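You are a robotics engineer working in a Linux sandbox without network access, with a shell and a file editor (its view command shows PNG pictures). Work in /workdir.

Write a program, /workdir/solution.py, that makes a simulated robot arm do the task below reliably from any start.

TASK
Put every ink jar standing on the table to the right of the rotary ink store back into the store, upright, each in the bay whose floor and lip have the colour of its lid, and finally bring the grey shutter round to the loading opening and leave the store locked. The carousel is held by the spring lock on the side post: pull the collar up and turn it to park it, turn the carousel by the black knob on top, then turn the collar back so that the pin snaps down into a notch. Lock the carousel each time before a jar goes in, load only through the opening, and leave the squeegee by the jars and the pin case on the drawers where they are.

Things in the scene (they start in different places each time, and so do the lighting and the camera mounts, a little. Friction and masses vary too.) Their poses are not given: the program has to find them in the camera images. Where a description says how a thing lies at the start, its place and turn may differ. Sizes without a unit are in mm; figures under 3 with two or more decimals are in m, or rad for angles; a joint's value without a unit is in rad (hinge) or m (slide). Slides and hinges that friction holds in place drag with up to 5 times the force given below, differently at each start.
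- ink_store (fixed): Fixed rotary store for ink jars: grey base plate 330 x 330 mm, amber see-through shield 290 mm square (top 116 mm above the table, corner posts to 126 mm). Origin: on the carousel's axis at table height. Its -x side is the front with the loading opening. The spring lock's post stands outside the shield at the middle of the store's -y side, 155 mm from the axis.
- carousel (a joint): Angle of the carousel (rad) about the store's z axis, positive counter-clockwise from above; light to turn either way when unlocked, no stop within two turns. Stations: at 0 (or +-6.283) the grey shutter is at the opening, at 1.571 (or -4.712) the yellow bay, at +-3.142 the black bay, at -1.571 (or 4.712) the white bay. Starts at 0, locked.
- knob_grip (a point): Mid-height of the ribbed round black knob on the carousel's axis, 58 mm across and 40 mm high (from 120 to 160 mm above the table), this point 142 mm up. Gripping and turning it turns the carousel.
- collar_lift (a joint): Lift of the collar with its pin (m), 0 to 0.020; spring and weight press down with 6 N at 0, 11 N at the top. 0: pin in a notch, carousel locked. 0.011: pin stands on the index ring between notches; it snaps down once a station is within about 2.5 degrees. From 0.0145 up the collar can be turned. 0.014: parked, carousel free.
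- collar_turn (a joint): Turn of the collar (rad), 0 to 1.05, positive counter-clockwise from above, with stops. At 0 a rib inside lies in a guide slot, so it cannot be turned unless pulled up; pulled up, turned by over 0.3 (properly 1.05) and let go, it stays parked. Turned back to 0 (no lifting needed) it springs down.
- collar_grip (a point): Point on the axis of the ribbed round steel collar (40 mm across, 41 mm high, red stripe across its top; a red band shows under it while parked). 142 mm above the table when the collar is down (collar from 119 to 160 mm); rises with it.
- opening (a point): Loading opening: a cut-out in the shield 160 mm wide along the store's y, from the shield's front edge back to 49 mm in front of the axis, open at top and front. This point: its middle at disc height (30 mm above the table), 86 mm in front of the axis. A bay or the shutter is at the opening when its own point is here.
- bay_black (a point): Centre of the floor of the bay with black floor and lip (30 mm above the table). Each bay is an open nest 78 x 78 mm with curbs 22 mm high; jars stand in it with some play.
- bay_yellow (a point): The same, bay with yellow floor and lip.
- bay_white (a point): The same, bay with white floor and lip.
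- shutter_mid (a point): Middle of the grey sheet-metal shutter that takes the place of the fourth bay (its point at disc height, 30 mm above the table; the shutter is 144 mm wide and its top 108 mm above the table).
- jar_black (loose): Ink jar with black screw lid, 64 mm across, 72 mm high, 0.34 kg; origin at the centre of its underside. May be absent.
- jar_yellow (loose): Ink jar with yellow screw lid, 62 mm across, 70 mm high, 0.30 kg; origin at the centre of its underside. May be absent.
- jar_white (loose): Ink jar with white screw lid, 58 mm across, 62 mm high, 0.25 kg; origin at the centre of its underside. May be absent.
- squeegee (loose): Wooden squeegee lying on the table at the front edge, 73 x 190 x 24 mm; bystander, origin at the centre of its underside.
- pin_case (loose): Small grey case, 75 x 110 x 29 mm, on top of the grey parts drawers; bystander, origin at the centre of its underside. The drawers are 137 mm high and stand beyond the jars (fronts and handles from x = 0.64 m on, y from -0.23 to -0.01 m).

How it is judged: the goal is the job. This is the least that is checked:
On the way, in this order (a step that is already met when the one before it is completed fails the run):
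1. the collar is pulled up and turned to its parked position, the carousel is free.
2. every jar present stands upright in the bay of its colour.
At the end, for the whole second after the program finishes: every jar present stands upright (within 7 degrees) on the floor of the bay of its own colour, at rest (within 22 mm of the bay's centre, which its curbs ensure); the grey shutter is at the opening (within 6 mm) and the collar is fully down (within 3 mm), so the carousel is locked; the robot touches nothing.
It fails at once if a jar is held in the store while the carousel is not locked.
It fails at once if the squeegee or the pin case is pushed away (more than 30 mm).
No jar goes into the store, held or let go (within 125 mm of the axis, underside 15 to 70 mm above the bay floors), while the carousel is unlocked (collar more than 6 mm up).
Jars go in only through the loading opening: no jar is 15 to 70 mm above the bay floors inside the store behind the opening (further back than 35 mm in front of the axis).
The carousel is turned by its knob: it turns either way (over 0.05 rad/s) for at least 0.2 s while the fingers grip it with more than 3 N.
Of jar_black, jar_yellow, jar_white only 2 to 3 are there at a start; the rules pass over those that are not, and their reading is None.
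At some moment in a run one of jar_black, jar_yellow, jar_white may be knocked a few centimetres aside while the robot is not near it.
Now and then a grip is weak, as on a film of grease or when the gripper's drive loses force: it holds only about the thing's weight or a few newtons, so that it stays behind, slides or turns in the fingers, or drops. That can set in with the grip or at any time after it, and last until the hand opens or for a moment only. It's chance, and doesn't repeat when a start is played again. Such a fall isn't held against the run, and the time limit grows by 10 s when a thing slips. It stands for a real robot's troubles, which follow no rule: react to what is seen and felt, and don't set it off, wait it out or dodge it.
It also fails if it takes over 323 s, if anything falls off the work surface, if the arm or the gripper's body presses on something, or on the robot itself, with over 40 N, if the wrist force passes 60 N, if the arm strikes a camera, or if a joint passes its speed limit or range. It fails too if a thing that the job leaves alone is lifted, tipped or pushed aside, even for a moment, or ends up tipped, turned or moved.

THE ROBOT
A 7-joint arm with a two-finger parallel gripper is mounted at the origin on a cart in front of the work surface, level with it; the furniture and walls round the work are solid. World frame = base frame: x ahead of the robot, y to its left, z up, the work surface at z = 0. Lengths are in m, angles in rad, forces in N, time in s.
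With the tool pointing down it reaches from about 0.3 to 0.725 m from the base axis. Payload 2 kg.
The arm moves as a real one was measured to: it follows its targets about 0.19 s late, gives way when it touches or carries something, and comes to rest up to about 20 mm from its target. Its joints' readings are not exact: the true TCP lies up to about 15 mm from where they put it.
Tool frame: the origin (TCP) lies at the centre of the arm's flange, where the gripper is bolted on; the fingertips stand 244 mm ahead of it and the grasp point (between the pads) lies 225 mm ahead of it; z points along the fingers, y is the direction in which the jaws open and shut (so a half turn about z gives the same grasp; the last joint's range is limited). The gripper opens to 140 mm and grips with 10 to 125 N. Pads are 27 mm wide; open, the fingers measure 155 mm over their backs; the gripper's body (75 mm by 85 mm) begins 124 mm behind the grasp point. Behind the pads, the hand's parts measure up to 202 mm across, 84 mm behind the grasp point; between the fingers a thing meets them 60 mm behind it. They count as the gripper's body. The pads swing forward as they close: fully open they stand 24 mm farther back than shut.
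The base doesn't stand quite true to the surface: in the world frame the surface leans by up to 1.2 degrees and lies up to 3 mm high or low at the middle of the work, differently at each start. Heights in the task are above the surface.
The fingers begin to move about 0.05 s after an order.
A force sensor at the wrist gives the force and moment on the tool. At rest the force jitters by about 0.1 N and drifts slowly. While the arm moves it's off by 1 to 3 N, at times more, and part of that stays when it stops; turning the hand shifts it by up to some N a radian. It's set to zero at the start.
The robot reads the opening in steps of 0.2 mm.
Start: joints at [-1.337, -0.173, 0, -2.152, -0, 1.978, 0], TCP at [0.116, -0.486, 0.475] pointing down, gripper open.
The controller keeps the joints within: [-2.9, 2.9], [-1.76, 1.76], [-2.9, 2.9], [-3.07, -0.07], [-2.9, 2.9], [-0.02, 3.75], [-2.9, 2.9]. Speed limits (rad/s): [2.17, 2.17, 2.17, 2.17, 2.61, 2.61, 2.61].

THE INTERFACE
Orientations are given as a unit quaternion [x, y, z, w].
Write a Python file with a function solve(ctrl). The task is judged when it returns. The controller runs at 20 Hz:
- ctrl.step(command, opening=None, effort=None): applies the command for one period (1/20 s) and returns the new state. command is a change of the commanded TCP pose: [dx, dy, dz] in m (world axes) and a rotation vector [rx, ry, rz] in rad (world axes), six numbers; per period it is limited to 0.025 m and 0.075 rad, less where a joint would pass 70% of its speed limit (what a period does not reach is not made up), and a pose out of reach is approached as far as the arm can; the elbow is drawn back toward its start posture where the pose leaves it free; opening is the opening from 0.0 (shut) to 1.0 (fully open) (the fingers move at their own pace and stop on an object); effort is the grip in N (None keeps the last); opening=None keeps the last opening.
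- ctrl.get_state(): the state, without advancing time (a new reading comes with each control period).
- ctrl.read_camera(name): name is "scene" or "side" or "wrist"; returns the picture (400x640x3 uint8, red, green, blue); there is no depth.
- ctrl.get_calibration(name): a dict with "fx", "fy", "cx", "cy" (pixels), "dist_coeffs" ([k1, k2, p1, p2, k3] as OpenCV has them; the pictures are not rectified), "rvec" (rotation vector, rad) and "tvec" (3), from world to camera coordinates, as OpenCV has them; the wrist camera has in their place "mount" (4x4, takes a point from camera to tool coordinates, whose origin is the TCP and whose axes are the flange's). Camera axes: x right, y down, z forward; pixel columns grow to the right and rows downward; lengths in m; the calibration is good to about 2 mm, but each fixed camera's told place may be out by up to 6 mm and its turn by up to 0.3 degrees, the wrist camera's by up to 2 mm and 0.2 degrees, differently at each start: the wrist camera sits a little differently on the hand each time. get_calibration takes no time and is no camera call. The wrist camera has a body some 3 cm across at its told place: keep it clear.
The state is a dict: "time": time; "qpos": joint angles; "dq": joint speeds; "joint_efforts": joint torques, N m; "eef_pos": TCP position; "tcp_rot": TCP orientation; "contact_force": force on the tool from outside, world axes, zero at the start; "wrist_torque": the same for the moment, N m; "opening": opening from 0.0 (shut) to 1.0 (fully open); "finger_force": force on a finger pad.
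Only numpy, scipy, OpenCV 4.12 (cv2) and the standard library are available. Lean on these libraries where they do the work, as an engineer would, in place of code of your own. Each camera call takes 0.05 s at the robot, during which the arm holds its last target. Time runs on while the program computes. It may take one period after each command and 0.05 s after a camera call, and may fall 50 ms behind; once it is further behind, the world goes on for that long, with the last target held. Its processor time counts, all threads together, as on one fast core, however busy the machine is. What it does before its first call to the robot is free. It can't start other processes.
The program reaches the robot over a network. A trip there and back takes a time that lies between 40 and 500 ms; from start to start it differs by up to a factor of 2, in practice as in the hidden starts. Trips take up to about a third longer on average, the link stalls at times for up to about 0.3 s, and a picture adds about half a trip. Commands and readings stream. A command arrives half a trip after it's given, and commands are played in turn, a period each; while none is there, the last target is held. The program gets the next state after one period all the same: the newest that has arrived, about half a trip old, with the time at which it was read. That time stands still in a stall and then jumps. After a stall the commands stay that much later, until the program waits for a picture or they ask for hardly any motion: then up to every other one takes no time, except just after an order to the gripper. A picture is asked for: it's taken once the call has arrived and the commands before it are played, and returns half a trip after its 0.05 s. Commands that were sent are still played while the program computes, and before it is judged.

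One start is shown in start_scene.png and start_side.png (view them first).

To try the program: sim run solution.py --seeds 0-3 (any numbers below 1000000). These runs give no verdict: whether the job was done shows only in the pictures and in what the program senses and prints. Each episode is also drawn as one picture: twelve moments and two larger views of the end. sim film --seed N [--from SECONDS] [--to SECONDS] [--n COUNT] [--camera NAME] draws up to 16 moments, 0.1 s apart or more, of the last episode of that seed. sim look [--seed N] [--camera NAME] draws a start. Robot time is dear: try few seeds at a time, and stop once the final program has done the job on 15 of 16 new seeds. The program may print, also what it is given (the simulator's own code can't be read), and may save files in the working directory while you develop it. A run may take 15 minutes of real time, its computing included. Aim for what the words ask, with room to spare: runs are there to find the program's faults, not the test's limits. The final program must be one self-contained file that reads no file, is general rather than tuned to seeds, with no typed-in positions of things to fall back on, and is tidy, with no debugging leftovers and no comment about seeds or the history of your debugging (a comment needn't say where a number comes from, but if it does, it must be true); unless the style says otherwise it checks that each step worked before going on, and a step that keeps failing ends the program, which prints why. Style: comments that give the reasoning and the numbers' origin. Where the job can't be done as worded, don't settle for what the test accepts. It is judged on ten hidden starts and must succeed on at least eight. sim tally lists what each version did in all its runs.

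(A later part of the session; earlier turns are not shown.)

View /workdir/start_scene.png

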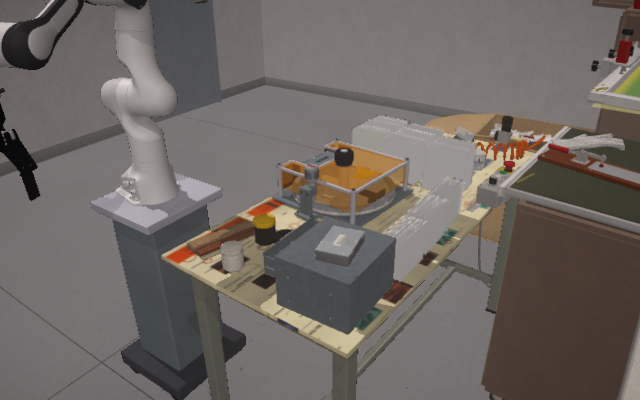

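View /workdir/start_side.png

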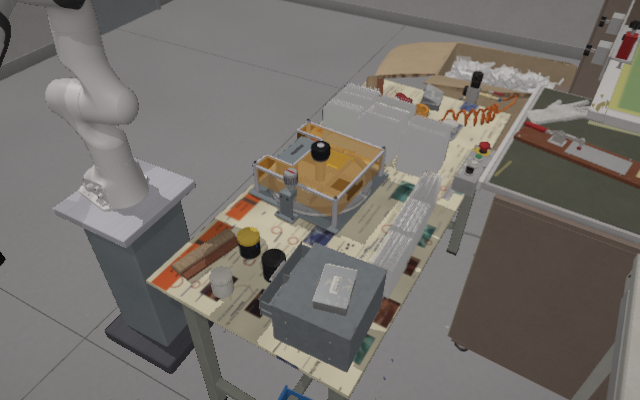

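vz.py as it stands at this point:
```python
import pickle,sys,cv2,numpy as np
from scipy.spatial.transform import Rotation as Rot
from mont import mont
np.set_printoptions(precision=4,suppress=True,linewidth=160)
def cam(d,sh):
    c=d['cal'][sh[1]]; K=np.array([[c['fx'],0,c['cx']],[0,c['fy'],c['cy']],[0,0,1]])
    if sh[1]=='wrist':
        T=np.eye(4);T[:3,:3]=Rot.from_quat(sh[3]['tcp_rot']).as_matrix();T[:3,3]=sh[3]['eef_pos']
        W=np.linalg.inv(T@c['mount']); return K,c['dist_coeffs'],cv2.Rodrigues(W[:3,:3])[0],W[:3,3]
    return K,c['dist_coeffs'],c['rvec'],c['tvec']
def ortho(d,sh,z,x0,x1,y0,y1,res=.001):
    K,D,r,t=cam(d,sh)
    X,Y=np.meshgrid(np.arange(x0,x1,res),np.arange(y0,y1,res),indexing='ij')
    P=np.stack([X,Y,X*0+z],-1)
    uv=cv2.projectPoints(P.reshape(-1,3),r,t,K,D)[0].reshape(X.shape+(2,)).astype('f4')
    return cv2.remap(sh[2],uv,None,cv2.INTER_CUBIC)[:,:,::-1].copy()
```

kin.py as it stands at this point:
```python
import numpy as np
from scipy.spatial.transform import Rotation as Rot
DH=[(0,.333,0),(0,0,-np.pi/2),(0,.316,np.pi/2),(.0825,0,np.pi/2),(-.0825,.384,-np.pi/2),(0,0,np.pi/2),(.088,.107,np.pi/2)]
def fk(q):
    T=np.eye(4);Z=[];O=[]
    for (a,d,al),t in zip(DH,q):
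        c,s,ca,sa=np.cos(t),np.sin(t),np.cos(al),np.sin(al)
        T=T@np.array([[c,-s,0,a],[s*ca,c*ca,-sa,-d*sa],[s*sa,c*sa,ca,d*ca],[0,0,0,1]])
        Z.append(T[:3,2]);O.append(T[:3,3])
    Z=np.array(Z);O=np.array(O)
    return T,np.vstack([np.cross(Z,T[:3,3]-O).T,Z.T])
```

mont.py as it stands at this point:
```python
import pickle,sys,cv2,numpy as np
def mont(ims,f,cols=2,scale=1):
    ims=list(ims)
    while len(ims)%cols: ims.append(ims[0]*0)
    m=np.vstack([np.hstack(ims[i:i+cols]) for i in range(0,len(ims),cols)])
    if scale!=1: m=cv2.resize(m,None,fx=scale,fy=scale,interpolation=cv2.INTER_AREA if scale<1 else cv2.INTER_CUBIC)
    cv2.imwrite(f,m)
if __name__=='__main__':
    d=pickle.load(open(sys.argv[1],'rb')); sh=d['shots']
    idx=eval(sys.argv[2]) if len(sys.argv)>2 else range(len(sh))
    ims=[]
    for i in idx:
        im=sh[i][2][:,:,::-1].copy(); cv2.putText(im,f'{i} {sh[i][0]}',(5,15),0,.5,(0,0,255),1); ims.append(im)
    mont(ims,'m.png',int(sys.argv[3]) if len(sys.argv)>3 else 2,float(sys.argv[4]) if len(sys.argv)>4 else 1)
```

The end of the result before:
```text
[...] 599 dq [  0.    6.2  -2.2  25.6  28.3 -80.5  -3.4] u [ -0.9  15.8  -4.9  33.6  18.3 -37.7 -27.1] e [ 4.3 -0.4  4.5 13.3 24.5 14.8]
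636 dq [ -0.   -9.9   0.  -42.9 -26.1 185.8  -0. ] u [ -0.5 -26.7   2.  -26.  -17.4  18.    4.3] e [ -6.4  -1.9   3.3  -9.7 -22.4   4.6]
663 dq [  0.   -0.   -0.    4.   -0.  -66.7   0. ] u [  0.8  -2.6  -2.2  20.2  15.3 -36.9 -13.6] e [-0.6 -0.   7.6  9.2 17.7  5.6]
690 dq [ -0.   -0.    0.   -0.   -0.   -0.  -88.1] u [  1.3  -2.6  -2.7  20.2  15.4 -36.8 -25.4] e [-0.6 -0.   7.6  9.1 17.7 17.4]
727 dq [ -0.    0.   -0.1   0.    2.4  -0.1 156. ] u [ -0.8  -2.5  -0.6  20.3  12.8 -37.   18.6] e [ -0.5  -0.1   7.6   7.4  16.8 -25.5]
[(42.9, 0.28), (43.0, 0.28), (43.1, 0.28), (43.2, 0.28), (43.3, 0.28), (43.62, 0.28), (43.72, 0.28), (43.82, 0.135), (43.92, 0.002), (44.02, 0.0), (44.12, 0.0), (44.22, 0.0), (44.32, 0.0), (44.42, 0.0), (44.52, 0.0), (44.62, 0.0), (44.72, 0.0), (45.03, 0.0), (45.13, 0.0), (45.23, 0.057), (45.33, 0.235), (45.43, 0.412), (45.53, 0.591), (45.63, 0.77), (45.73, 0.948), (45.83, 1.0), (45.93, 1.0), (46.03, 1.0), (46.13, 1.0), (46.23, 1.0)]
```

```bash
cd /workdir; cat > id.py <<'E'
from vz import *; from kin import *
from scipy.optimize import least_squares
rows=[]
for f in ('d/e2.pkl','d/e1_50952.pkl'):
  L=pickle.load(open(f,'rb'))['log']; last=None
  for i in range(30,len(L)-1):
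    s,p,r=L[i]
    mv=lambda i:np.abs(L[i+1][1]-L[i][1]).max()+np.abs(L[i+1][2]-L[i][2]).max()>1e-9
    if mv(i) and not mv(i-1):
      T,J=fk(s['qpos']); e=np.r_[p-s['eef_pos'],(Rot.from_quat(r)*Rot.from_quat(s['tcp_rot']).inv()).as_rotvec()]
      rows.append((s['qpos']-L[i-22][0]['qpos'],J,e,s['joint_efforts'],s['qpos']))
np.set_printoptions(precision=2,suppress=True,linewidth=220)
Kq=np.diag([40,30,50,25,35,25,10.])
for kx in (400,750):
  print(kx)
  for dq,J,e,tau,q in rows:
    u=np.linalg.pinv(J)@e; t=(Kq@u+J.T@np.diag([kx]*3+[15]*3)@e)
    print(np.where(abs(dq)>.002,np.sign(dq),0).astype(int),t,tau)
E
python3 id.py
```

```text
400
[ 1  1 -1  0 -1  0  1] [-0.12  0.1   0.21  1.7  -0.8   0.24  0.57] [  0.31 -27.22  -1.66  25.94  -0.26   2.85   0.54]
[ 1  1 -1  1 -1  0  0] [-0.01 -0.19  0.02  1.71 -0.9  -0.48  0.42] [  0.26 -32.06  -0.95  26.03  -0.31   2.18   0.36]
[ 1 -1 -1 -1  0  0  1] [-0.11 -1.9   0.16 -0.22 -0.14 -0.02  0.54] [  0.35 -27.12  -1.47  23.98   0.27   2.61   0.51]
[ 1  1 -1  1  0  0  0] [-0.06 -0.15  0.11  1.7  -0.78  0.23  0.11] [  0.31 -28.18  -1.18  25.95  -0.24   2.85   0.06]
[1 1 1 1 0 0 1] [ 0.21  0.    0.43  1.71 -0.64  0.05  0.58] [  0.23 -29.33  -0.43  25.95  -0.08   2.71   0.54]
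[-1 -1 -1 -1 -1  0 -1] [-0.67 -2.13 -0.69 -0.23 -0.91 -0.23 -0.48] [ -1.63 -30.55  -0.15  24.02  -0.2    2.4   -0.53]
[1 0 1 0 0 0 1] [ 0.27 -0.62  0.48  1.32 -0.13  0.11  0.58] [ -0.01 -29.     0.04  25.57   0.46   2.75   0.53]
[ 0 -1  0  1  0 -1  0] [ 0.25 -1.7   0.46  1.5  -0.15 -0.88  0.58] [  0.19 -30.1   -0.2   26.02   0.44   1.81   0.54]
[ 0  1  0 -1  0  1  0] [ 0.31 -0.22  0.46 -0.08 -0.12  0.56  0.55] [  0.29 -29.47  -0.28  23.76   0.4    3.16   0.52]
[ 0 -1  0  1  0 -1  0] [ 0.2  -1.59  0.39  1.39 -0.15 -0.88  0.57] [  0.3  -30.28  -0.43  25.64   0.4    1.79   0.55]
[ 0  0 -1  0  1  0  0] [ 0.14 -2.18 -0.1   1.39  0.83  0.34 -0.49] [  0.29 -30.94  -1.05  25.68   1.42   2.95  -0.55]
[ 1  0  1  1 -1 -1  1] [ 0.47 -1.12  0.83  1.72 -0.92 -0.87  0.59] [  0.22 -29.75   0.43  25.87  -0.41   1.69   0.54]
[0 0 0 0 1 0 0] [-0.09 -1.75 -0.29  1.7   0.77  0.53 -0.26] [ -0.2  -30.43  -0.87  25.91   1.35   3.12  -0.29]
[ 0  1 -1  1  1 -1 -1] [-0.15  0.06 -0.4   1.68  0.79 -0.91 -0.51] [ -0.27 -28.75  -1.    25.82   1.38   1.5   -0.55]
[ 0 -1  0 -1 -1  1  0] [ 0.05 -2.17  0.19 -0.21 -0.85  0.59 -0.04] [ -0.17 -30.91  -0.36  24.16  -0.31   3.41  -0.07]
[ 0  0  0  1  0 -1  0] [ 0.14 -1.49 -0.02  1.7   0.69 -0.89 -0.22] [ -0.05 -30.06  -0.55  25.94   1.24   1.78  -0.26]
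[ 0  0  0  0  0  0 -1] [ 0.34 -1.49  0.13  1.7   0.62 -0.88 -0.52] [  0.29 -30.12  -0.56  25.95   1.16   1.79  -0.51]
[0 0 0 0 0 0 1] [-0.41 -1.5  -0.42  1.71  0.76 -0.89  0.57] [ -0.67 -30.09  -0.81  25.92   1.3    1.78   0.54]
[ 1  1 -1  1 -1 -1 -1] [-0.16  0.1   0.11  1.69 -0.89 -0.81 -0.1 ] [  0.68 -19.81  -2.59  26.27  -0.23   1.89  -0.1 ]
[ 1  1 -1  1 -1  0  1] [-0.21  0.07  0.17  1.68 -0.82 -0.86  0.58] [  0.46 -25.18  -1.98  26.32  -0.19   1.87   0.51]
[ 1  1 -1  1 -1  1  0] [ 0.11 -2.05  0.02  1.73 -0.75  0.47  0.56] [  0.54 -34.89  -0.3   25.96  -0.13   3.12   0.52]
[-1 -1 -1 -1  0  0 -1] [ 0.62 -2.27  0.63 -0.22 -0.56  0.34 -0.47] [  0.57 -34.48   0.73  24.06   0.07   3.    -0.53]
[ 0  0  0  0  0  0 -1] [ 0.21 -2.4   0.21 -0.04 -0.59  0.39 -0.47] [  0.58 -34.45  -0.14  24.14   0.31   2.81  -0.53]
[ 1 -1  1 -1  0  1  1] [ 0.04 -2.16  0.11 -0.06  0.09  0.81  0.5 ] [  0.47 -30.81  -0.89  24.04   0.87   3.24   0.44]
[ 1  0 -1  0  0  0  1] [-0.02 -2.12  0.06 -0.1  -0.    0.59  0.54] [  0.49 -30.84  -0.88  24.02   0.31   2.99   0.54]
750
[ 1  1 -1  0 -1  0  1] [ 0.04 -0.17  0.37  2.62 -0.78  0.56  0.57] [  0.31 -27.22  -1.66  25.94  -0.26   2.85   0.54]
[ 1  1 -1  1 -1  0  0] [ 0.08 -0.83  0.11  2.7  -0.89 -0.19  0.42] [  0.26 -32.06  -0.95  26.03  -0.31   2.18   0.36]
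[ 1 -1 -1 -1  0  0  1] [ 0.1  -2.81  0.36 -0.1  -0.12 -0.18  0.54] [  0.35 -27.12  -1.47  23.98   0.27   2.61   0.51]
[ 1  1 -1  1  0  0  0] [-0.08 -0.56  0.09  2.65 -0.78  0.54  0.11] [  0.31 -28.18  -1.18  25.95  -0.24   2.85   0.06]
[1 1 1 1 0 0 1] [ 0.58 -0.39  0.82  2.65 -0.59  0.36  0.58] [  0.23 -29.33  -0.43  25.95  -0.08   2.71   0.54]
[-1 -1 -1 -1 -1  0 -1] [-1.41 -3.26 -1.44 -0.04 -1.01 -0.4  -0.48] [ -1.63 -30.55  -0.15  24.02  -0.2    2.4   -0.53]
[1 0 1 0 0 0 1] [ 0.73 -1.23  0.94  2.13 -0.07  0.32  0.58] [ -0.01 -29.     0.04  25.57   0.46   2.75   0.53]
[ 0 -1  0  1  0 -1  0] [ 0.69 -3.22  0.92  2.63 -0.09 -0.73  0.58] [  0.19 -30.1   -0.2   26.02   0.44   1.81   0.54]
[ 0  1  0 -1  0  1  0] [ 0.77 -0.17  0.93 -0.15 -0.07  0.54  0.55] [  0.29 -29.47  -0.28  23.76   0.4    3.16   0.52]
[ 0 -1  0  1  0 -1  0] [ 0.61 -2.99  0.8   2.46 -0.1  -0.72  0.57] [  0.3  -30.28  -0.43  25.64   0.4    1.79   0.55]
[ 0  0 -1  0  1  0  0] [ 0.05 -3.55 -0.2   2.43  0.82  0.49 -0.49] [  0.29 -30.94  -1.05  25.68   1.42   2.95  -0.55]
[ 1  0  1  1 -1 -1  1] [ 1.05 -2.33  1.42  2.89 -0.86 -0.63  0.59] [  0.22 -29.75   0.43  25.87  -0.41   1.69   0.54]
[0 0 0 0 1 0 0] [-0.25 -2.93 -0.45  2.83  0.75  0.75 -0.26] [ -0.2  -30.43  -0.87  25.91   1.35   3.12  -0.29]
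[ 0  1 -1  1  1 -1 -1] [-0.45 -0.56 -0.7   2.68  0.75 -0.63 -0.51] [ -0.27 -28.75  -1.    25.82   1.38   1.5   -0.55]
[ 0 -1  0 -1 -1  1  0] [ 0.04 -3.13  0.19 -0.07 -0.85  0.47 -0.04] [ -0.17 -30.91  -0.36  24.16  -0.31   3.41  -0.07]
[ 0  0  0  1  0 -1  0] [ 0.16 -2.91  0.    2.93  0.7  -0.67 -0.22] [ -0.05 -30.06  -0.55  25.94   1.24   1.78  -0.26]
[ 0  0  0  0  0  0 -1] [ 0.36 -2.91  0.15  2.93  0.62 -0.66 -0.52] [  0.29 -30.12  -0.56  25.95   1.16   1.79  -0.51]
[0 0 0 0 0 0 1] [-0.4  -2.92 -0.42  2.95  0.76 -0.67  0.57] [ -0.67 -30.09  -0.81  25.92   1.3    1.78   0.54]
[ 1  1 -1  1 -1 -1 -1] [-0.3  -0.45 -0.08  2.69 -0.9  -0.52 -0.1 ] [  0.68 -19.81  -2.59  26.27  -0.23   1.89  -0.1 ]
[ 1  1 -1  1 -1  0  1] [-0.09 -0.52  0.26  2.65 -0.79 -0.57  0.58] [  0.46 -25.18  -1.98  26.32  -0.19   1.87   0.51]
[ 1  1 -1  1 -1  1  0] [ 0.32 -3.45  0.24  2.93 -0.72  0.69  0.56] [  0.54 -34.89  -0.3   25.96  -0.13   3.12   0.52]
[-1 -1 -1 -1  0  0 -1] [ 0.83 -3.36  0.84 -0.02 -0.54  0.2  -0.47] [  0.57 -34.48   0.73  24.06   0.07   3.    -0.53]
[ 0  0  0  0  0  0 -1] [ 0.12 -3.59  0.12  0.26 -0.6   0.28 -0.47] [  0.58 -34.45  -0.14  24.14   0.31   2.81  -0.53]
[ 1 -1  1 -1  0  1  1] [ 0.31 -3.06  0.37  0.14  0.12  0.71  0.5 ] [  0.47 -30.81  -0.89  24.04   0.87   3.24   0.44]
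[ 1  0 -1  0  0  0  1] [ 0.21 -3.06  0.29  0.09  0.03  0.47  0.54] [  0.49 -30.84  -0.88  24.02   0.31   2.99   0.54]
```

```bash
cd /workdir; cat > meas.py <<'E'
from vz import *
from scipy.optimize import least_squares
d=pickle.load(open('d/e1_50952.pkl','rb'))
# hand clicks in the 3x3 montage: posts FR(-x,-y) FL(-x,+y) BR BL, cap, stripe
cl={3:{'FR':(298,90),'FL':(558,105),'BR':(293,330),'cap':(430,236),'st':(282,232)},
    4:{'FR':(297,30),'FL':(631,55),'BR':(290,352),'BL':(571,351),'cap':(474.3,224.5),'st':(274,218.5)},
    7:{'FR':(416,18),'cap':(593,203),'st':(406,205)},
    9:{'FR':(402,203),'BR':(81,214),'st':(227,208),'cap':(245,376)},
    10:{'FR':(185,186),'BR':(509,224),'st':(350,232),'cap':(378,18)}}
for n in ('FR','FL','BR','BL','cap','st'):
    obs=[(cam(d,d['shots'][i]),c[n]) for i,c in cl.items() if n in c]
    if len(obs)<2: continue
    f=lambda P:np.concatenate([cv2.projectPoints(P[None],c[2],c[3],c[0],c[1])[0].ravel()-uv for c,uv in obs])
    r=least_squares(f,[.5,.2,.1]); print(n,r.x,r.fun)
s=d['shots']
cv2.imwrite('m.png',np.vstack([cv2.resize(s[i][2][y:y+200,x:x+400,::-1],None,fx=4,fy=4,interpolation=cv2.INTER_CUBIC) for i,x,y in((4,240,0),(8,130,180))]))
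E
python3 meas.py
```

View /workdir/m.png

```text
FR [0.4057 0.1537 0.1343] [ 1.8276 -0.5808 -0.6847 -0.5282  2.5054 -0.5686  0.8378 -2.0253  2.6736  1.5685]
FL [0.4128 0.4314 0.1381] [-0.1137 -0.1381  0.0901  0.1044]
BR [0.6862 0.1483 0.1391] [ 1.7508 -1.1616 -0.1727 -0.9955 -0.4731 -0.0084  0.988   1.2339]
cap [0.5506 0.2939 0.1688] [ 1.3429 -1.2936 -0.5385 -0.6167  2.6088  0.0433  1.0922 -1.7854  2.3859  1.5658]
st [0.5471 0.1396 0.1725] [ 1.9183 -0.7423 -0.2209 -0.0593  1.9826 -0.4237  0.4117 -2.0215  1.4411  1.5174]
```

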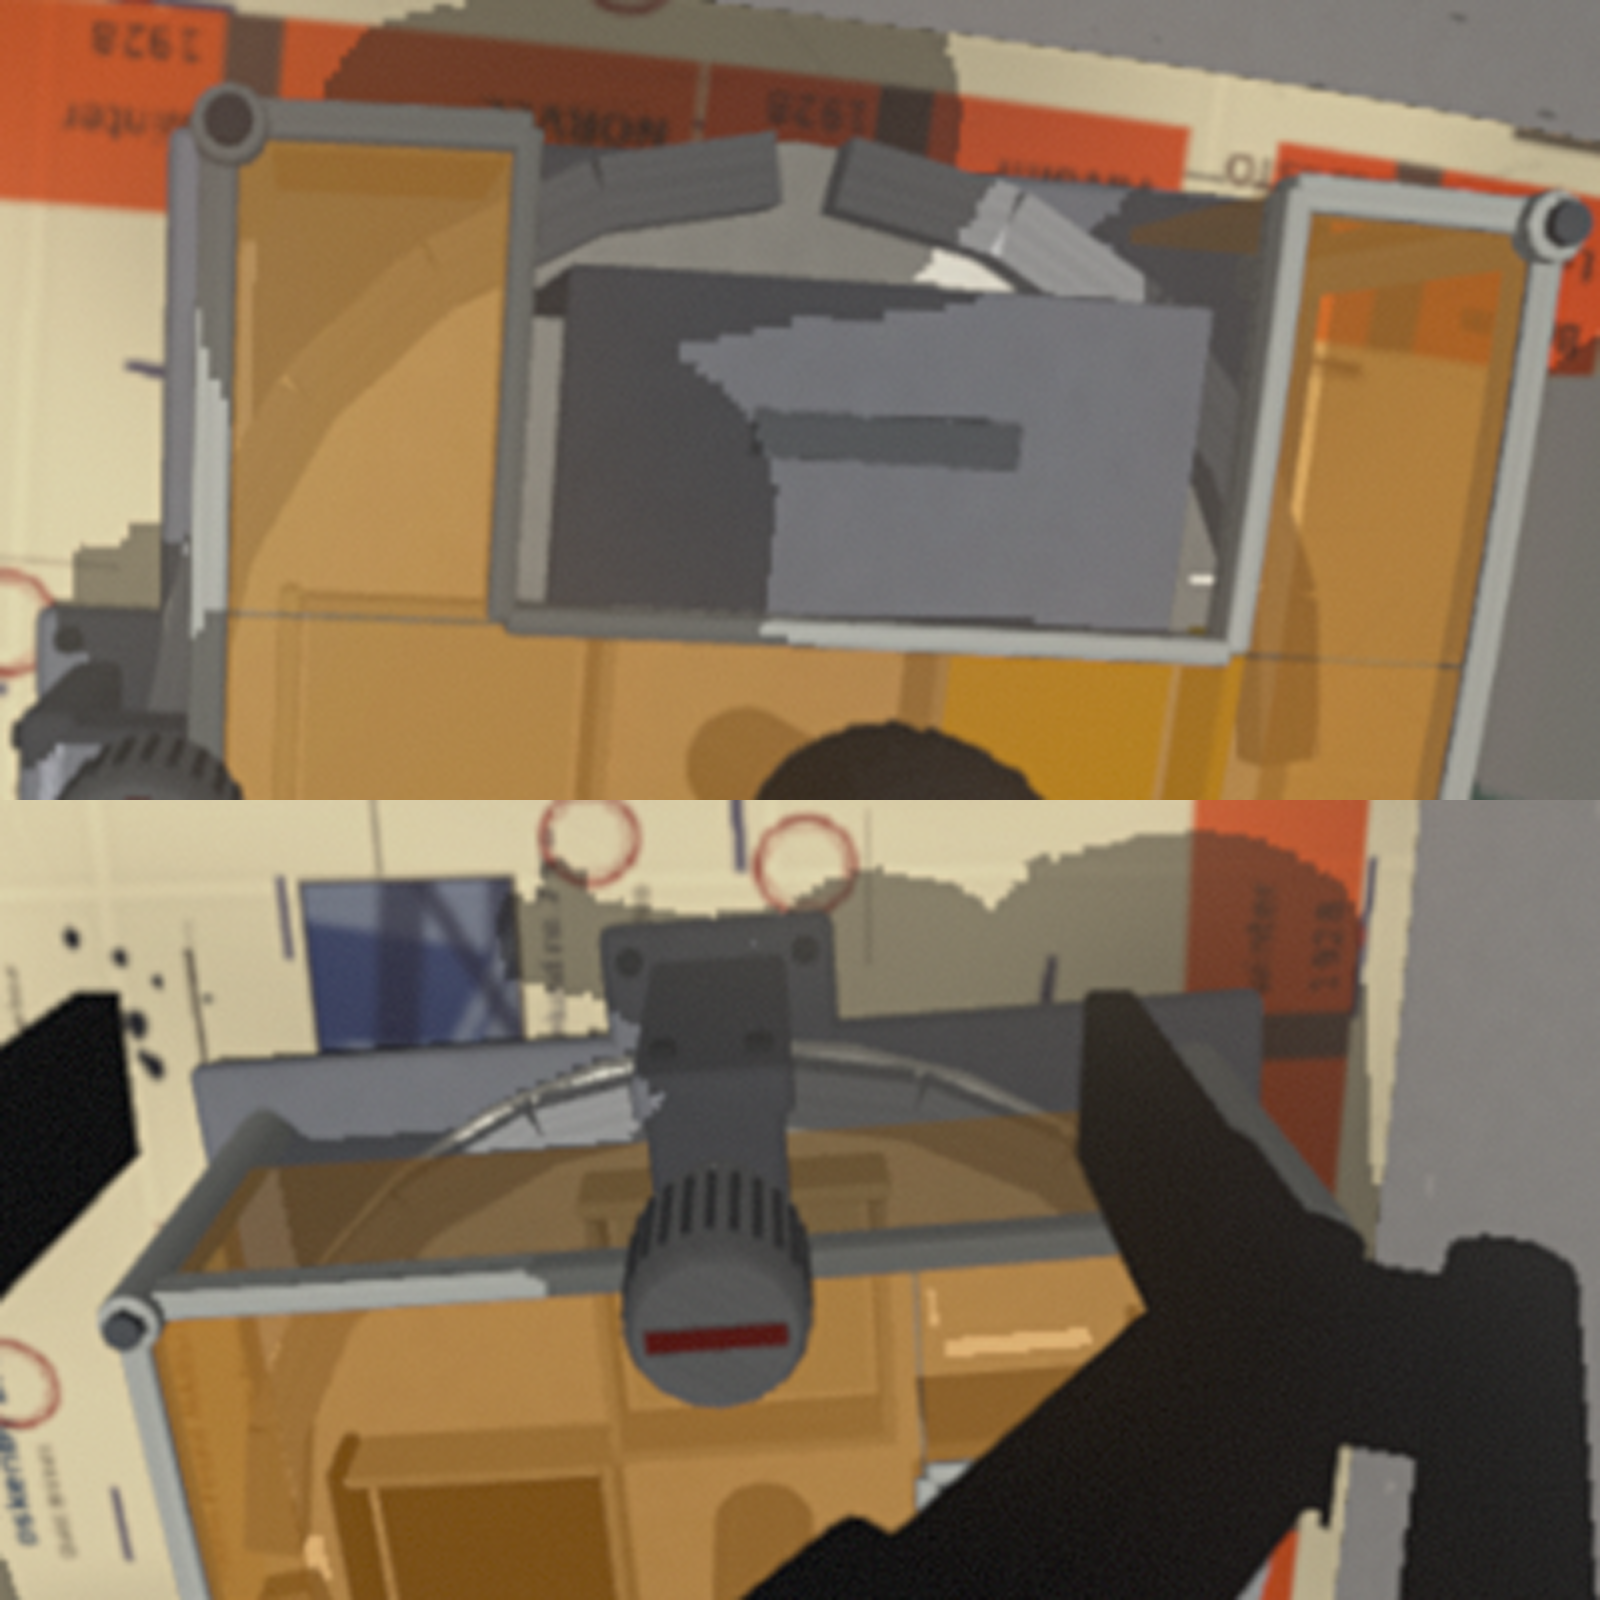

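```bash
cd /workdir; cat >> meas.py <<'E'
M={'FR':(-.14,-.14,.126),'FL':(-.14,.14,.126),'BR':(.14,-.14,.126),'BL':(.14,.14,.126),'cap':(0,0,.160),'st':(0,-.155,.161)}
out=[]
for i in (4,3):
    K,D,r,t=cam(d,s[i]); P=np.array([M[k] for k in cl[i]]); U=np.array(list(cl[i].values()),float)
    ok,rv,tv=cv2.solvePnP(P,U,K,D,flags=cv2.SOLVEPNP_SQPNP); rv,tv=cv2.solvePnPRefineLM(P,U,K,D,rv,tv)
    print((cv2.projectPoints(P,rv,tv,K,D)[0][:,0]-U).ravel())
    Rw=cv2.Rodrigues(r)[0]; print(Rw.T@(tv.ravel()-t),Rot.from_matrix(Rw.T@cv2.Rodrigues(rv)[0]).as_rotvec())
    for z in (.117,.03):
        g=np.arange(-.18,.18,.0005);X,Y=np.meshgrid(g,g,indexing='ij');P=np.stack([X,Y,X*0+z],-1)
        uv=cv2.projectPoints(P.reshape(-1,3),rv,tv,K,D)[0].reshape(X.shape+(2,)).astype('f4')
        o=cv2.remap(s[i][2],uv,None,cv2.INTER_CUBIC); out.append(o[:,:,::-1])
        if z>.1:
            f=o.astype(float); a=(f[...,0]-f[...,2])/(f.sum(-1)+10)
            for name,pr in(('x=-100',a[150:170].mean(0)),('x=-20',a[310:330].mean(0)),('x=100',a[550:570].mean(0)),('y=-110',a[:,130:150].mean(1)),('y=-40',a[:,270:290].mean(1)),('y=40',a[:,430:450].mean(1)),('y=110',a[:,570:590].mean(1))):
                k=np.nonzero(np.diff(pr>.13))[0]; print(i,name,g[k]*1000+.25)
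            print(f[300,200],f[100,145],f[170,400])
mont(out,'m.png')
E
python3 meas.py
```

View /workdir/m.png

```text
FR [0.4057 0.1537 0.1343] [ 1.8276 -0.5808 -0.6847 -0.5282  2.5054 -0.5686  0.8378 -2.0253  2.6736  1.5685]
FL [0.4128 0.4314 0.1381] [-0.1137 -0.1381  0.0901  0.1044]
BR [0.6862 0.1483 0.1391] [ 1.7508 -1.1616 -0.1727 -0.9955 -0.4731 -0.0084  0.988   1.2339]
cap [0.5506 0.2939 0.1688] [ 1.3429 -1.2936 -0.5385 -0.6167  2.6088  0.0433  1.0922 -1.7854  2.3859  1.5658]
st [0.5471 0.1396 0.1725] [ 1.9183 -0.7423 -0.2209 -0.0593  1.9826 -0.4237  0.4117 -2.0215  1.4411  1.5174]
[ 1.1988 -0.1323  0.2272  1.2808  1.1414  0.3699  0.6383 -1.1607 -0.2141 -0.6885 -2.5996  0.2529]
[0.5502 0.29   0.0111] [-0.0193 -0.0025 -0.0211]
4 x=-100 [-139.25  -84.75   85.75  139.75]
4 x=-20 [-139.75   -4.25   16.75  139.75]
4 x=100 [-139.25   10.25   11.25   21.25   22.75   23.75   24.75   25.75   26.25   28.75   29.25   35.25   35.75  140.25]
4 y=-110 [-161.25 -146.75 -138.75  139.25]
4 y=-40 [-158.25 -144.25  -42.25  122.75  123.25  124.25  126.75  127.25]
4 y=40 [-154.75 -140.75  -42.25   -5.75   -1.25   -0.25    4.75    5.75    6.25    7.25    8.25    9.25   10.25   11.25   13.25   14.25   16.25   20.25   22.25
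   23.25   25.25   26.25   28.25   28.75   29.75  104.25  134.25  140.25]
4 y=110 [-150.25 -147.75 -138.75  140.25]
[177. 135.  74.] [150. 105.  49.] [114. 115. 120.]
[ 1.2586 -0.0731 -0.1303  0.0043  0.6742 -0.0768 -0.0177 -0.631  -1.6975  0.7483]
[0.548  0.286  0.0122] [-0.0335  0.013  -0.0232]
3 x=-100 [-139.25  -84.75   86.25  140.75]
3 x=-20 [-139.25    4.75    5.25  141.75]
3 x=100 [-139.25  123.75  126.75  127.75]
3 y=-110 [-177.75 -154.25 -138.25  140.75]
3 y=-40 [-174.75 -154.75  -41.25  141.75]
3 y=40 [-171.25 -154.75  -41.25    9.25    9.75   11.25   20.75   21.75   22.75  118.25  120.75  125.25  130.25  130.75]
3 y=110 [-168.25 -145.75 -137.75  110.25  111.75  113.75  116.25  117.75  118.25  118.75]
[175. 131.  73.] [152. 113.  65.] [117. 117. 120.]
```

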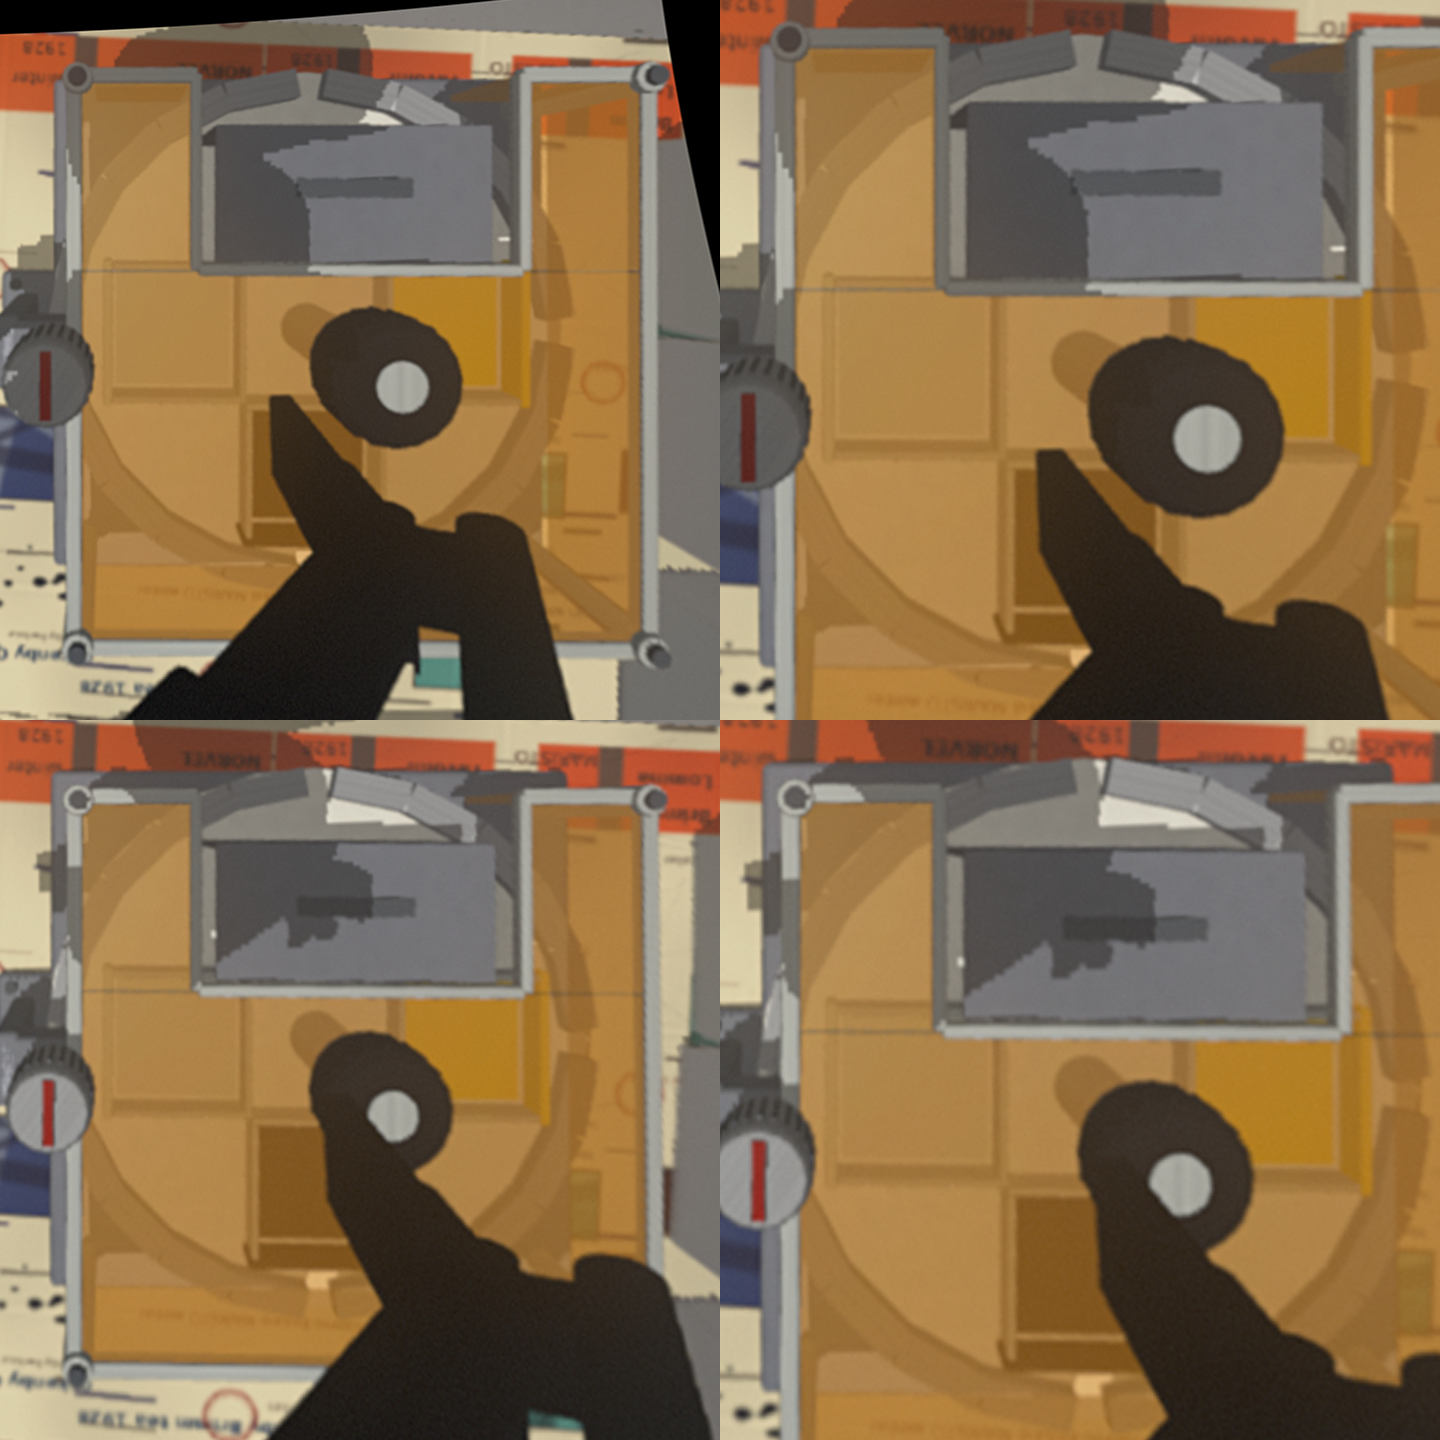

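```bash
cd /workdir; cat > p1_arm.py <<'E'
import cv2
import numpy as np
from scipy.optimize import least_squares
from scipy.spatial.transform import Rotation as Rot

cv2.setNumThreads(1)

DT = 0.05
MM = 1e-3


class Failed(Exception):
    """A step could not be completed; the text says why."""


def wrap(angle):
    return (angle + np.pi) % (2 * np.pi) - np.pi


def pose(rot=None, pos=(0, 0, 0)):
    T = np.eye(4)
    if rot is not None:
        T[:3, :3] = rot.as_matrix()
    T[:3, 3] = pos
    return T


def apply(T, points):
    return np.asarray(points, float) @ T[:3, :3].T + T[:3, 3]


def spin(angle):
    return pose(Rot.from_euler("z", angle))


def yaw_of(T):
    return np.arctan2(T[1, 0], T[0, 0])


def hand_down(pos, yaw):
    """Grasp pose with the fingers pointing down and the tool's x axis at this yaw."""
    return pose(Rot.from_euler("xz", [np.pi, yaw]), pos)


def difference(goal, now):
    """Shift and rotation vector, in world axes, that take one pose to another."""
    turn = Rot.from_matrix(goal[:3, :3] @ now[:3, :3].T).as_rotvec()
    return np.r_[goal[:3, 3] - now[:3, 3], turn]


def displaced(T, delta):
    out = T.copy()
    out[:3, :3] = Rot.from_rotvec(delta[3:]).as_matrix() @ T[:3, :3]
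    out[:3, 3] += delta[:3]
    return out


# ---------------------------------------------------------------- the arm

TCP_TO_GRASP = pose(pos=(0, 0, 0.225))
GRASP_TO_TCP = np.linalg.inv(TCP_TO_GRASP)
FULL_OPENING = 0.140
# Modified DH table (a, d, alpha) of a Franka arm; it reproduces the reported TCP pose.
DH = [(0, 0.333, 0), (0, 0, -np.pi / 2), (0, 0.316, np.pi / 2), (0.0825, 0, np.pi / 2),
      (-0.0825, 0.384, -np.pi / 2), (0, 0, np.pi / 2), (0.088, 0.107, np.pi / 2)]
# The arm acts like joint springs plus a tool spring, with dry friction in the joints. These
# stiffnesses explain its resting errors; friction and offset (N m) are half the width and the
# middle of the torque band in which each joint was found to stick.
JOINT_STIFFNESS = np.diag([40.0, 30, 50, 25, 35, 25, 10])
TOOL_STIFFNESS = np.diag([400.0, 400, 400, 15, 15, 15])
JOINT_FRICTION = np.array([0.55, 1.08, 0.55, 0.96, 0.85, 0.73, 0.53])
JOINT_OFFSET = np.array([0.0, -1.08, 0.0, 0.74, -0.04, -0.15, 0.03])


def jacobian(q):
    T, axes, origins = np.eye(4), [], []
    for (a, d, alpha), angle in zip(DH, q):
        c, s, ca, sa = np.cos(angle), np.sin(angle), np.cos(alpha), np.sin(alpha)
        T = T @ [[c, -s, 0, a], [s * ca, c * ca, -sa, -d * sa],
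                 [s * sa, c * sa, ca, d * ca], [0, 0, 0, 1]]
        axes.append(T[:3, 2])
        origins.append(T[:3, 3])
    axes = np.array(axes)
    return np.vstack([np.cross(axes, T[:3, 3] - np.array(origins)).T, axes.T])


class Arm:
    """Leads the grasp point along smooth paths and makes up for friction and sag."""

    def __init__(self, ctrl):
        self.ctrl = ctrl
        self.state = ctrl.get_state()
        self.sent = self.tcp            # the controller's target, summed from our commands
        self.goal = self.grasp          # where the grasp frame should be now
        self.trim = np.zeros(6)         # slow integral correction of the target
        self.load = 0.0                 # known downward force on the fingers, N

    @property
    def tcp(self):
        return pose(Rot.from_quat(self.state["tcp_rot"]), self.state["eef_pos"])

    @property
    def grasp(self):
        return self.tcp @ TCP_TO_GRASP

    @property
    def width(self):
        return self.state["opening"] * FULL_OPENING

    @property
    def time(self):
        return self.state["time"]

    def step(self, **gripper):
        target = self.goal @ GRASP_TO_TCP
        J = jacobian(self.state["qpos"])
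        J_inv = np.linalg.pinv(J)
        # Push each joint toward its goal with 90 % of its friction: short of the whole, the
        # push cannot move a joint by itself, so it does not oscillate on a slow link.
        push = np.clip(J_inv @ difference(target, self.tcp) / 0.002, -1, 1)
        torque = JOINT_OFFSET + 0.9 * JOINT_FRICTION * push + J[2] * self.load
        stiffness = JOINT_STIFFNESS @ J_inv + J.T @ TOOL_STIFFNESS
        lead = np.linalg.lstsq(stiffness, torque, rcond=None)[0]
        command = difference(displaced(target, lead + self.trim), self.sent)
        # Stay inside the controller's limits per period, so that our sum remains its target.
        command /= max(1, np.linalg.norm(command[:3]) / 0.024, np.linalg.norm(command[3:]) / 0.074)
        self.sent = displaced(self.sent, command)
        self.state = self.ctrl.step(command, **gripper)

    def hold(self, seconds):
        for _ in range(round(seconds / DT)):
            self.step()

    def move(self, goal, speed=0.35, turn_rate=1.35, stop=None):
        """Go straight to a pose at these peak speeds; True if stop() ended the move early."""
        start, delta = self.goal, difference(goal, self.goal)
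        way, turn = np.linalg.norm(delta[:3]), np.linalg.norm(delta[3:])
        # The smoothstep peaks at 1.5 times its mean speed and at 6 way / t^2 = 1.2 m/s^2.
        seconds = max(1.5 * way / speed, 1.5 * turn / turn_rate, np.sqrt(5 * way), 0.2)
        for u in np.linspace(0, 1, int(seconds / DT) + 2)[1:]:
            self.goal = displaced(start, delta * u * u * (3 - 2 * u))
            self.step()
            if stop and stop():
                return True
        return False

    def settle(self, tolerance=1.5 * MM, patience=2.5):
        """In free space: wait until the hand rests at its goal. Returns the distance left."""
        self.hold(0.3)
        for _ in range(round(patience / DT)):
            error = difference(self.goal, self.grasp)
            J = jacobian(self.state["qpos"])
            velocity = J @ self.state["dq"]
            if np.linalg.norm(velocity[:3]) < 0.008 and np.linalg.norm(velocity[3:]) < 0.03:
                if np.linalg.norm(error[:3]) < tolerance and np.linalg.norm(error[3:]) < 0.012:
                    break
                self.trim += 0.07 * difference(self.goal @ GRASP_TO_TCP, self.tcp)
                self.trim = np.clip(self.trim, -0.02, 0.02)
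            self.step()
        return np.linalg.norm(difference(self.goal, self.grasp)[:3])

    def set_width(self, width, effort=None):
        """Order an opening without waiting for the fingers."""
        self.step(opening=width / FULL_OPENING, effort=effort)

    def wait_for_fingers(self):
        # The order and its answer take up to 0.5 s on the link; then wait for a standstill.
        self.hold(0.35)
        for _ in range(30):
            before = self.width
            self.hold(0.15)
            if abs(self.width - before) < 0.3 * MM:
                return
E
cat > p2_see.py <<'E'


# ---------------------------------------------------------------- pictures

class Camera:
    """Hands out undistorted pictures together with the pose they were taken from."""
    SIZE = (720, 460)       # a margin round the 640 x 400 picture keeps its stretched corners

    def __init__(self, ctrl, name):
        self.ctrl, self.name = ctrl, name
        self.cal = cal = ctrl.get_calibration(name)
        K = np.array([[cal["fx"], 0, cal["cx"]], [0, cal["fy"], cal["cy"]], [0, 0, 1]])
        self.K = K + [[0, 0, 40], [0, 0, 30], [0, 0, 0]]
        self.maps = cv2.initUndistortRectifyMap(
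            K, np.asarray(cal["dist_coeffs"]), None, self.K, self.SIZE, cv2.CV_32FC1)

    def take(self):
        image = cv2.remap(self.ctrl.read_camera(self.name), *self.maps, cv2.INTER_LINEAR)
        if "mount" in self.cal:
            state = self.ctrl.get_state()
            tcp = pose(Rot.from_quat(state["tcp_rot"]), state["eef_pos"])
            from_world = np.linalg.inv(tcp @ self.cal["mount"])
        else:
            from_world = pose(Rot.from_rotvec(self.cal["rvec"]), self.cal["tvec"])
        return View(image.astype(np.float32), self.K, from_world)


class View:
    """A picture and the transform that takes points of some frame to the camera."""

    def __init__(self, image, K, to_camera):
        self.image, self.K, self.to_camera = image, K, to_camera

    def in_frame(self, T):
        return View(self.image, self.K, self.to_camera @ T)

    @property
    def eye(self):
        return np.linalg.inv(self.to_camera)[:3, 3]

    def project(self, points):
        p = apply(self.to_camera, points) @ self.K.T
        return p[..., :2] / p[..., 2:]

    def sample(self, points, image=None):
        """Colours seen at an (m, n, 3) array of points; zero outside the picture."""
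        return cv2.remap(self.image if image is None else image,
                         self.project(points).astype(np.float32), None, cv2.INTER_LINEAR)

    def top_view(self, centre, half, cell):
        """The level square round a point as from straight above (rows x, columns y)."""
        n = round(half / cell)
        plane = np.array([[0, cell, centre[0] - n * cell], [cell, 0, centre[1] - n * cell],
                          [0, 0, centre[2]], [0, 0, 1]])
        image = cv2.warpPerspective(self.image, self.K @ self.to_camera[:3] @ plane,
                                    (2 * n + 1, 2 * n + 1),
                                    flags=cv2.INTER_LINEAR | cv2.WARP_INVERSE_MAP)
        return image, (np.arange(2 * n + 1) - n) * cell


def warmth(rgb):
    """About 0 on greys, 0.27 on the amber shield, over 0.4 on yellow; shade hardly alters it."""
    return (rgb[..., 0] - rgb[..., 2]) / (rgb.sum(-1) + 20)


def peak_places(profiles):
    """Sub-sample index of the highest value in each row, and that value."""
    rows = np.arange(len(profiles))
    k = profiles[:, 1:-1].argmax(1) + 1
    a, b, c = profiles[rows, k - 1], profiles[rows, k], profiles[rows, k + 1]
    return k + np.clip(0.5 * (c - a) / np.maximum(2 * b - a - c, 1e-6), -1, 1), b


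# ---------------------------------------------------------------- the store

# Heights and places in the store's frame, from the task's description.
SHIELD_TOP = 0.116
KNOB_TOP = 0.160
COLLAR_XY = np.array([0.0, -0.155])
BAY_RADIUS = 0.086
BAY_FLOOR = 0.030
CURB_TOP = 0.052
# Where the amber top meets its grey frame, counter-clockwise; measured in wrist pictures.
AMBER_OUTLINE = np.array([(-140, -140), (140, -140), (140, 140), (-140, 140), (-140, 86),
                          (-42, 86), (-42, -86), (-140, -86)]) * MM


def edge_points(corners, z, spacing, margin):
    """Points along a closed counter-clockwise polygon, and their outward normals."""
    points, normals = [], []
    for a, b in zip(corners, np.roll(corners, -1, 0)):
        length = np.linalg.norm(b - a)
        along = (b - a) / length
        for s in np.arange(margin, length - margin, spacing):
            points.append([*(a + s * along), z])
            normals.append([along[1], -along[0], 0])
    return np.array(points), np.array(normals)


def match_store(view, centre, half):
    """Rough pose of the store near a point, from the U shape of its amber top."""
    cell, n = 4 * MM, 52
    image, axis = view.top_view([*centre[:2], SHIELD_TOP], half + n * cell, cell)
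    red, green, blue = np.moveaxis(image, -1, 0)
    # Amber has its green about midway between red and blue; orange print has far less.
    amber = ((warmth(image) > 0.16) & (green - blue > 0.35 * (red - blue))).astype(np.float32)
    best = (-np.inf,)
    for yaw in np.radians(np.arange(-36, 37, 3)):
        corners = AMBER_OUTLINE @ spin(yaw)[:2, :2].T / cell + n
        shape = np.zeros((2 * n + 1, 2 * n + 1), np.float32)
        cv2.fillPoly(shape, [np.round(corners[:, ::-1] * 16).astype(np.int32)], 1, shift=4)
        rim = cv2.dilate(shape, np.ones((7, 7))) - shape
        scores = cv2.matchTemplate(amber, shape / shape.sum() - 0.5 * rim / rim.sum(), cv2.TM_CCORR)
        _, score, _, (col, row) = cv2.minMaxLoc(scores)
        best = max(best, (score, yaw, row, col))
    score, yaw, row, col = best
    if score < 0.3:
        return None
    return pose(Rot.from_euler("z", yaw), [centre[0] + axis[row + n], centre[1] + axis[col + n], 0])


def fit_store(view, store):
    """Refine the store's pose on the amber-to-grey edges of its top; None if they do not fit."""
    points, normals = edge_points(AMBER_OUTLINE, SHIELD_TOP, 7 * MM, 12 * MM)
    pivot = pose(pos=(0, 0, SHIELD_TOP))
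    for reach in (12, 6, 3, 3):
        seen = view.in_frame(store)
        offsets = np.arange(-reach - 3, reach + 3.1, 0.5) * MM
        colours = seen.sample(points[:, None] + offsets[:, None] * normals[:, None])
        chroma = colours[..., 0] - colours[..., 2]
        inside, outside = colours[:, :-12], colours[:, 12:]
        # The black fingers and things that hide the frame fail this test of both sides.
        valid = (warmth(inside) > 0.15) & (warmth(outside) < 0.12) & (outside.min(-1) > 38)
        slope = chroma[:, 4:-8] - chroma[:, 8:-4]
        place, strength = peak_places(slope * cv2.dilate(valid.astype(np.uint8), np.ones((1, 5))))
        good = strength > 12
        if good.sum() < 50:
            return None
        p, n = points[good], normals[good]
        found = seen.project(p + (offsets[6] + place[good] * 0.5 * MM)[:, None] * n)
        tangent = seen.project(p + np.cross([0, 0, MM], n)) - seen.project(p)
        across = tangent[:, ::-1] * [1, -1] / np.linalg.norm(tangent, axis=1)[:, None]

        def moved(x):
            return store @ pivot @ pose(Rot.from_rotvec(x[3:]), x[:3]) @ np.linalg.inv(pivot)

        def residuals(x):
            T = moved(x)
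            miss = ((view.in_frame(T).project(p) - found) * across).sum(1)
            # One flat outline fixes the lean only weakly: prefer a level store.
            return np.r_[miss, T[:2, 2] * 25]

        fit = least_squares(residuals, np.zeros(6), loss="cauchy", f_scale=reach / 6,
                            x_scale=[MM] * 3 + [0.005] * 3, max_nfev=6)
        store = moved(fit.x)
    close = np.abs(fit.fun[:-2]) < 1.0
    if min((close & (np.abs(n[:, k]) > 0.5)).sum() for k in (0, 1)) < 20:
        return None
    view.quality = (close.sum(), good.sum(), fit.fun[:-2][close].std())
    return store


def find_stripe(view):
    """The collar's lift and turn from its red stripe (view in the store's frame), or None."""
    image, axis = view.top_view([*COLLAR_XY, KNOB_TOP + 7 * MM], 30 * MM, 0.5 * MM)
    red, green, blue = np.moveaxis(image, -1, 0)
    redness = (red - green - np.abs(green - blue)) / (red + 10)
    count, labels, stats, _ = cv2.connectedComponentsWithStats((redness > 0.3).astype(np.uint8))
    for label in 1 + np.argsort(-stats[1:, cv2.CC_STAT_AREA]):
        xy = axis[np.argwhere(labels == label)]
        if len(xy) < 150:
            break
        variances, directions = np.linalg.eigh(np.cov(xy.T))
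        width, length = np.sqrt(12 * variances)
        if not (24 * MM < length < 36 * MM and width < 8 * MM):
            continue
        # The stripe's middle is on the collar's axis: see at what height our ray passes it.
        ray = np.r_[COLLAR_XY + xy.mean(0), KNOB_TOP + 7 * MM] - view.eye
        point = view.eye + ray * ((COLLAR_XY - view.eye[:2]) @ ray[:2]) / (ray[:2] @ ray[:2])
        turn = wrap(2 * np.arctan2(directions[1, 1], directions[0, 1]) - 1.0) / 2 + 0.5
        view.stripe = (length, width, point[:2] - COLLAR_XY)
        return point[2] - KNOB_TOP, turn
    return None
E
cat > off.py <<'E'
import pickle,time
from mont import mont
for f in ('p1_arm.py','p2_see.py'): exec(open(f).read())
np.set_printoptions(precision=4,suppress=True,linewidth=180)
class Fake:
    def __init__(s,f): s.d=pickle.load(open(f,'rb')); s.shots=s.d['shots']; s.cams={n:Camera(s,n) for n in s.d['cal']}
    def get_calibration(s,n): return s.d['cal'][n]
    def read_camera(s,n): return s.shots[s.i][2]
    def get_state(s): return s.shots[s.i][3]
    def view(s,i): s.i=i; return s.cams[s.shots[i][1]].take()
def ps(T): return None if T is None else np.r_[T[:3,3]*1000,np.degrees(Rot.from_matrix(T[:3,:3]).as_rotvec())].round(2)
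def bgr(a): return np.clip(a[:,:,::-1],0,255).astype('u1').copy()
E
python3 -c "
from off import *
F=Fake('d/e1_50952.pkl')
for i in (0,1,5,6): print(i,ps(match_store(F.view(i),(.5,0),.4)))
for i in (3,4,7,8,9,10):
  v=F.view(i); t=time.time(); T=match_store(v,(.55,.28),.08); t1=time.time()
  if T is None: print(i,None); T=pose(None,(.55,.29,0))
  T2=fit_store(v,T); print(i,ps(T),ps(T2),getattr(v,'quality',0),t1-t,time.time()-t1)
  if T2 is not None: w=v.in_frame(T2); print('   ',find_stripe(w),getattr(w,'stripe',0))
"
```

```text
0 [540. 304.   0.   0.   0.   0.]
1 [540. 300.   0.   0.   0.   0.]
5 [540. 300.   0.   0.   0.   0.]
6 [540. 304.   0.   0.   0.   0.]
3 [554. 292.   0.   0.   0.   0.] [551.73 289.11  11.31  -0.88  -0.23  -1.42] (np.int64(132), np.int64(135), np.float64(0.17664683193251499)) 0.03999733924865723 0.030330896377563477
    (np.float64(0.00017054529605034507), np.float64(-0.007591990677576099)) (np.float64(0.029140419469571993), np.float64(0.004290518093944339), array([0.0002, 0.0008]))
4 [550. 296.   0.   0.   0.   0.] [551.16 291.19  10.3   -0.93  -0.42  -1.32] (np.int64(139), np.int64(143), np.float64(0.25943348449129106)) 0.03665304183959961 0.027381420135498047
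    (np.float64(0.002698674727903888), np.float64(0.009634719481521614)) (np.float64(0.027905181663539086), np.float64(0.0042156184881190105), array([0.0003, 0.0009]))
7 [550. 288.   0.   0.   0.  -6.] [550.59 291.07   9.1   -0.25   0.07  -1.12] (np.int64(79), np.int64(80), np.float64(0.24137525632726006)) 0.037976980209350586 0.03116440773010254
    (np.float64(0.0048797830026249545), np.float64(0.0047877316299183015)) (np.float64(0.028726009730087012), np.float64(0.003601211465648566), array([-0.0003,  0.0003]))
8 [566. 232.   0.   0.   0. -36.] None 0 0.04115486145019531 0.004015922546386719
9 [550. 300.   0.   0.   0.   0.] [551.61 293.99  11.59  -0.54  -0.46  -1.26] (np.int64(77), np.int64(80), np.float64(0.24146891721796487)) 0.027294158935546875 0.01839423179626465
    (np.float64(0.0030209503959831296), np.float64(0.0008209701515560219)) (np.float64(0.028438654392319535), np.float64(0.004601878903811643), array([-0.0001,  0.0001]))
10 [554. 284.   0.   0.   0.  -6.] [549.18 292.33  11.35  -0.64  -0.58  -1.17] (np.int64(88), np.int64(92), np.float64(0.21004248852622845)) 0.03261137008666992 0.02742171287536621
    (np.float64(-0.0016341473667604578), np.float64(-0.0016236539269360861)) (np.float64(0.028046482658671545), np.float64(0.004527845951528278), array([0.0008, 0.0002]))
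```

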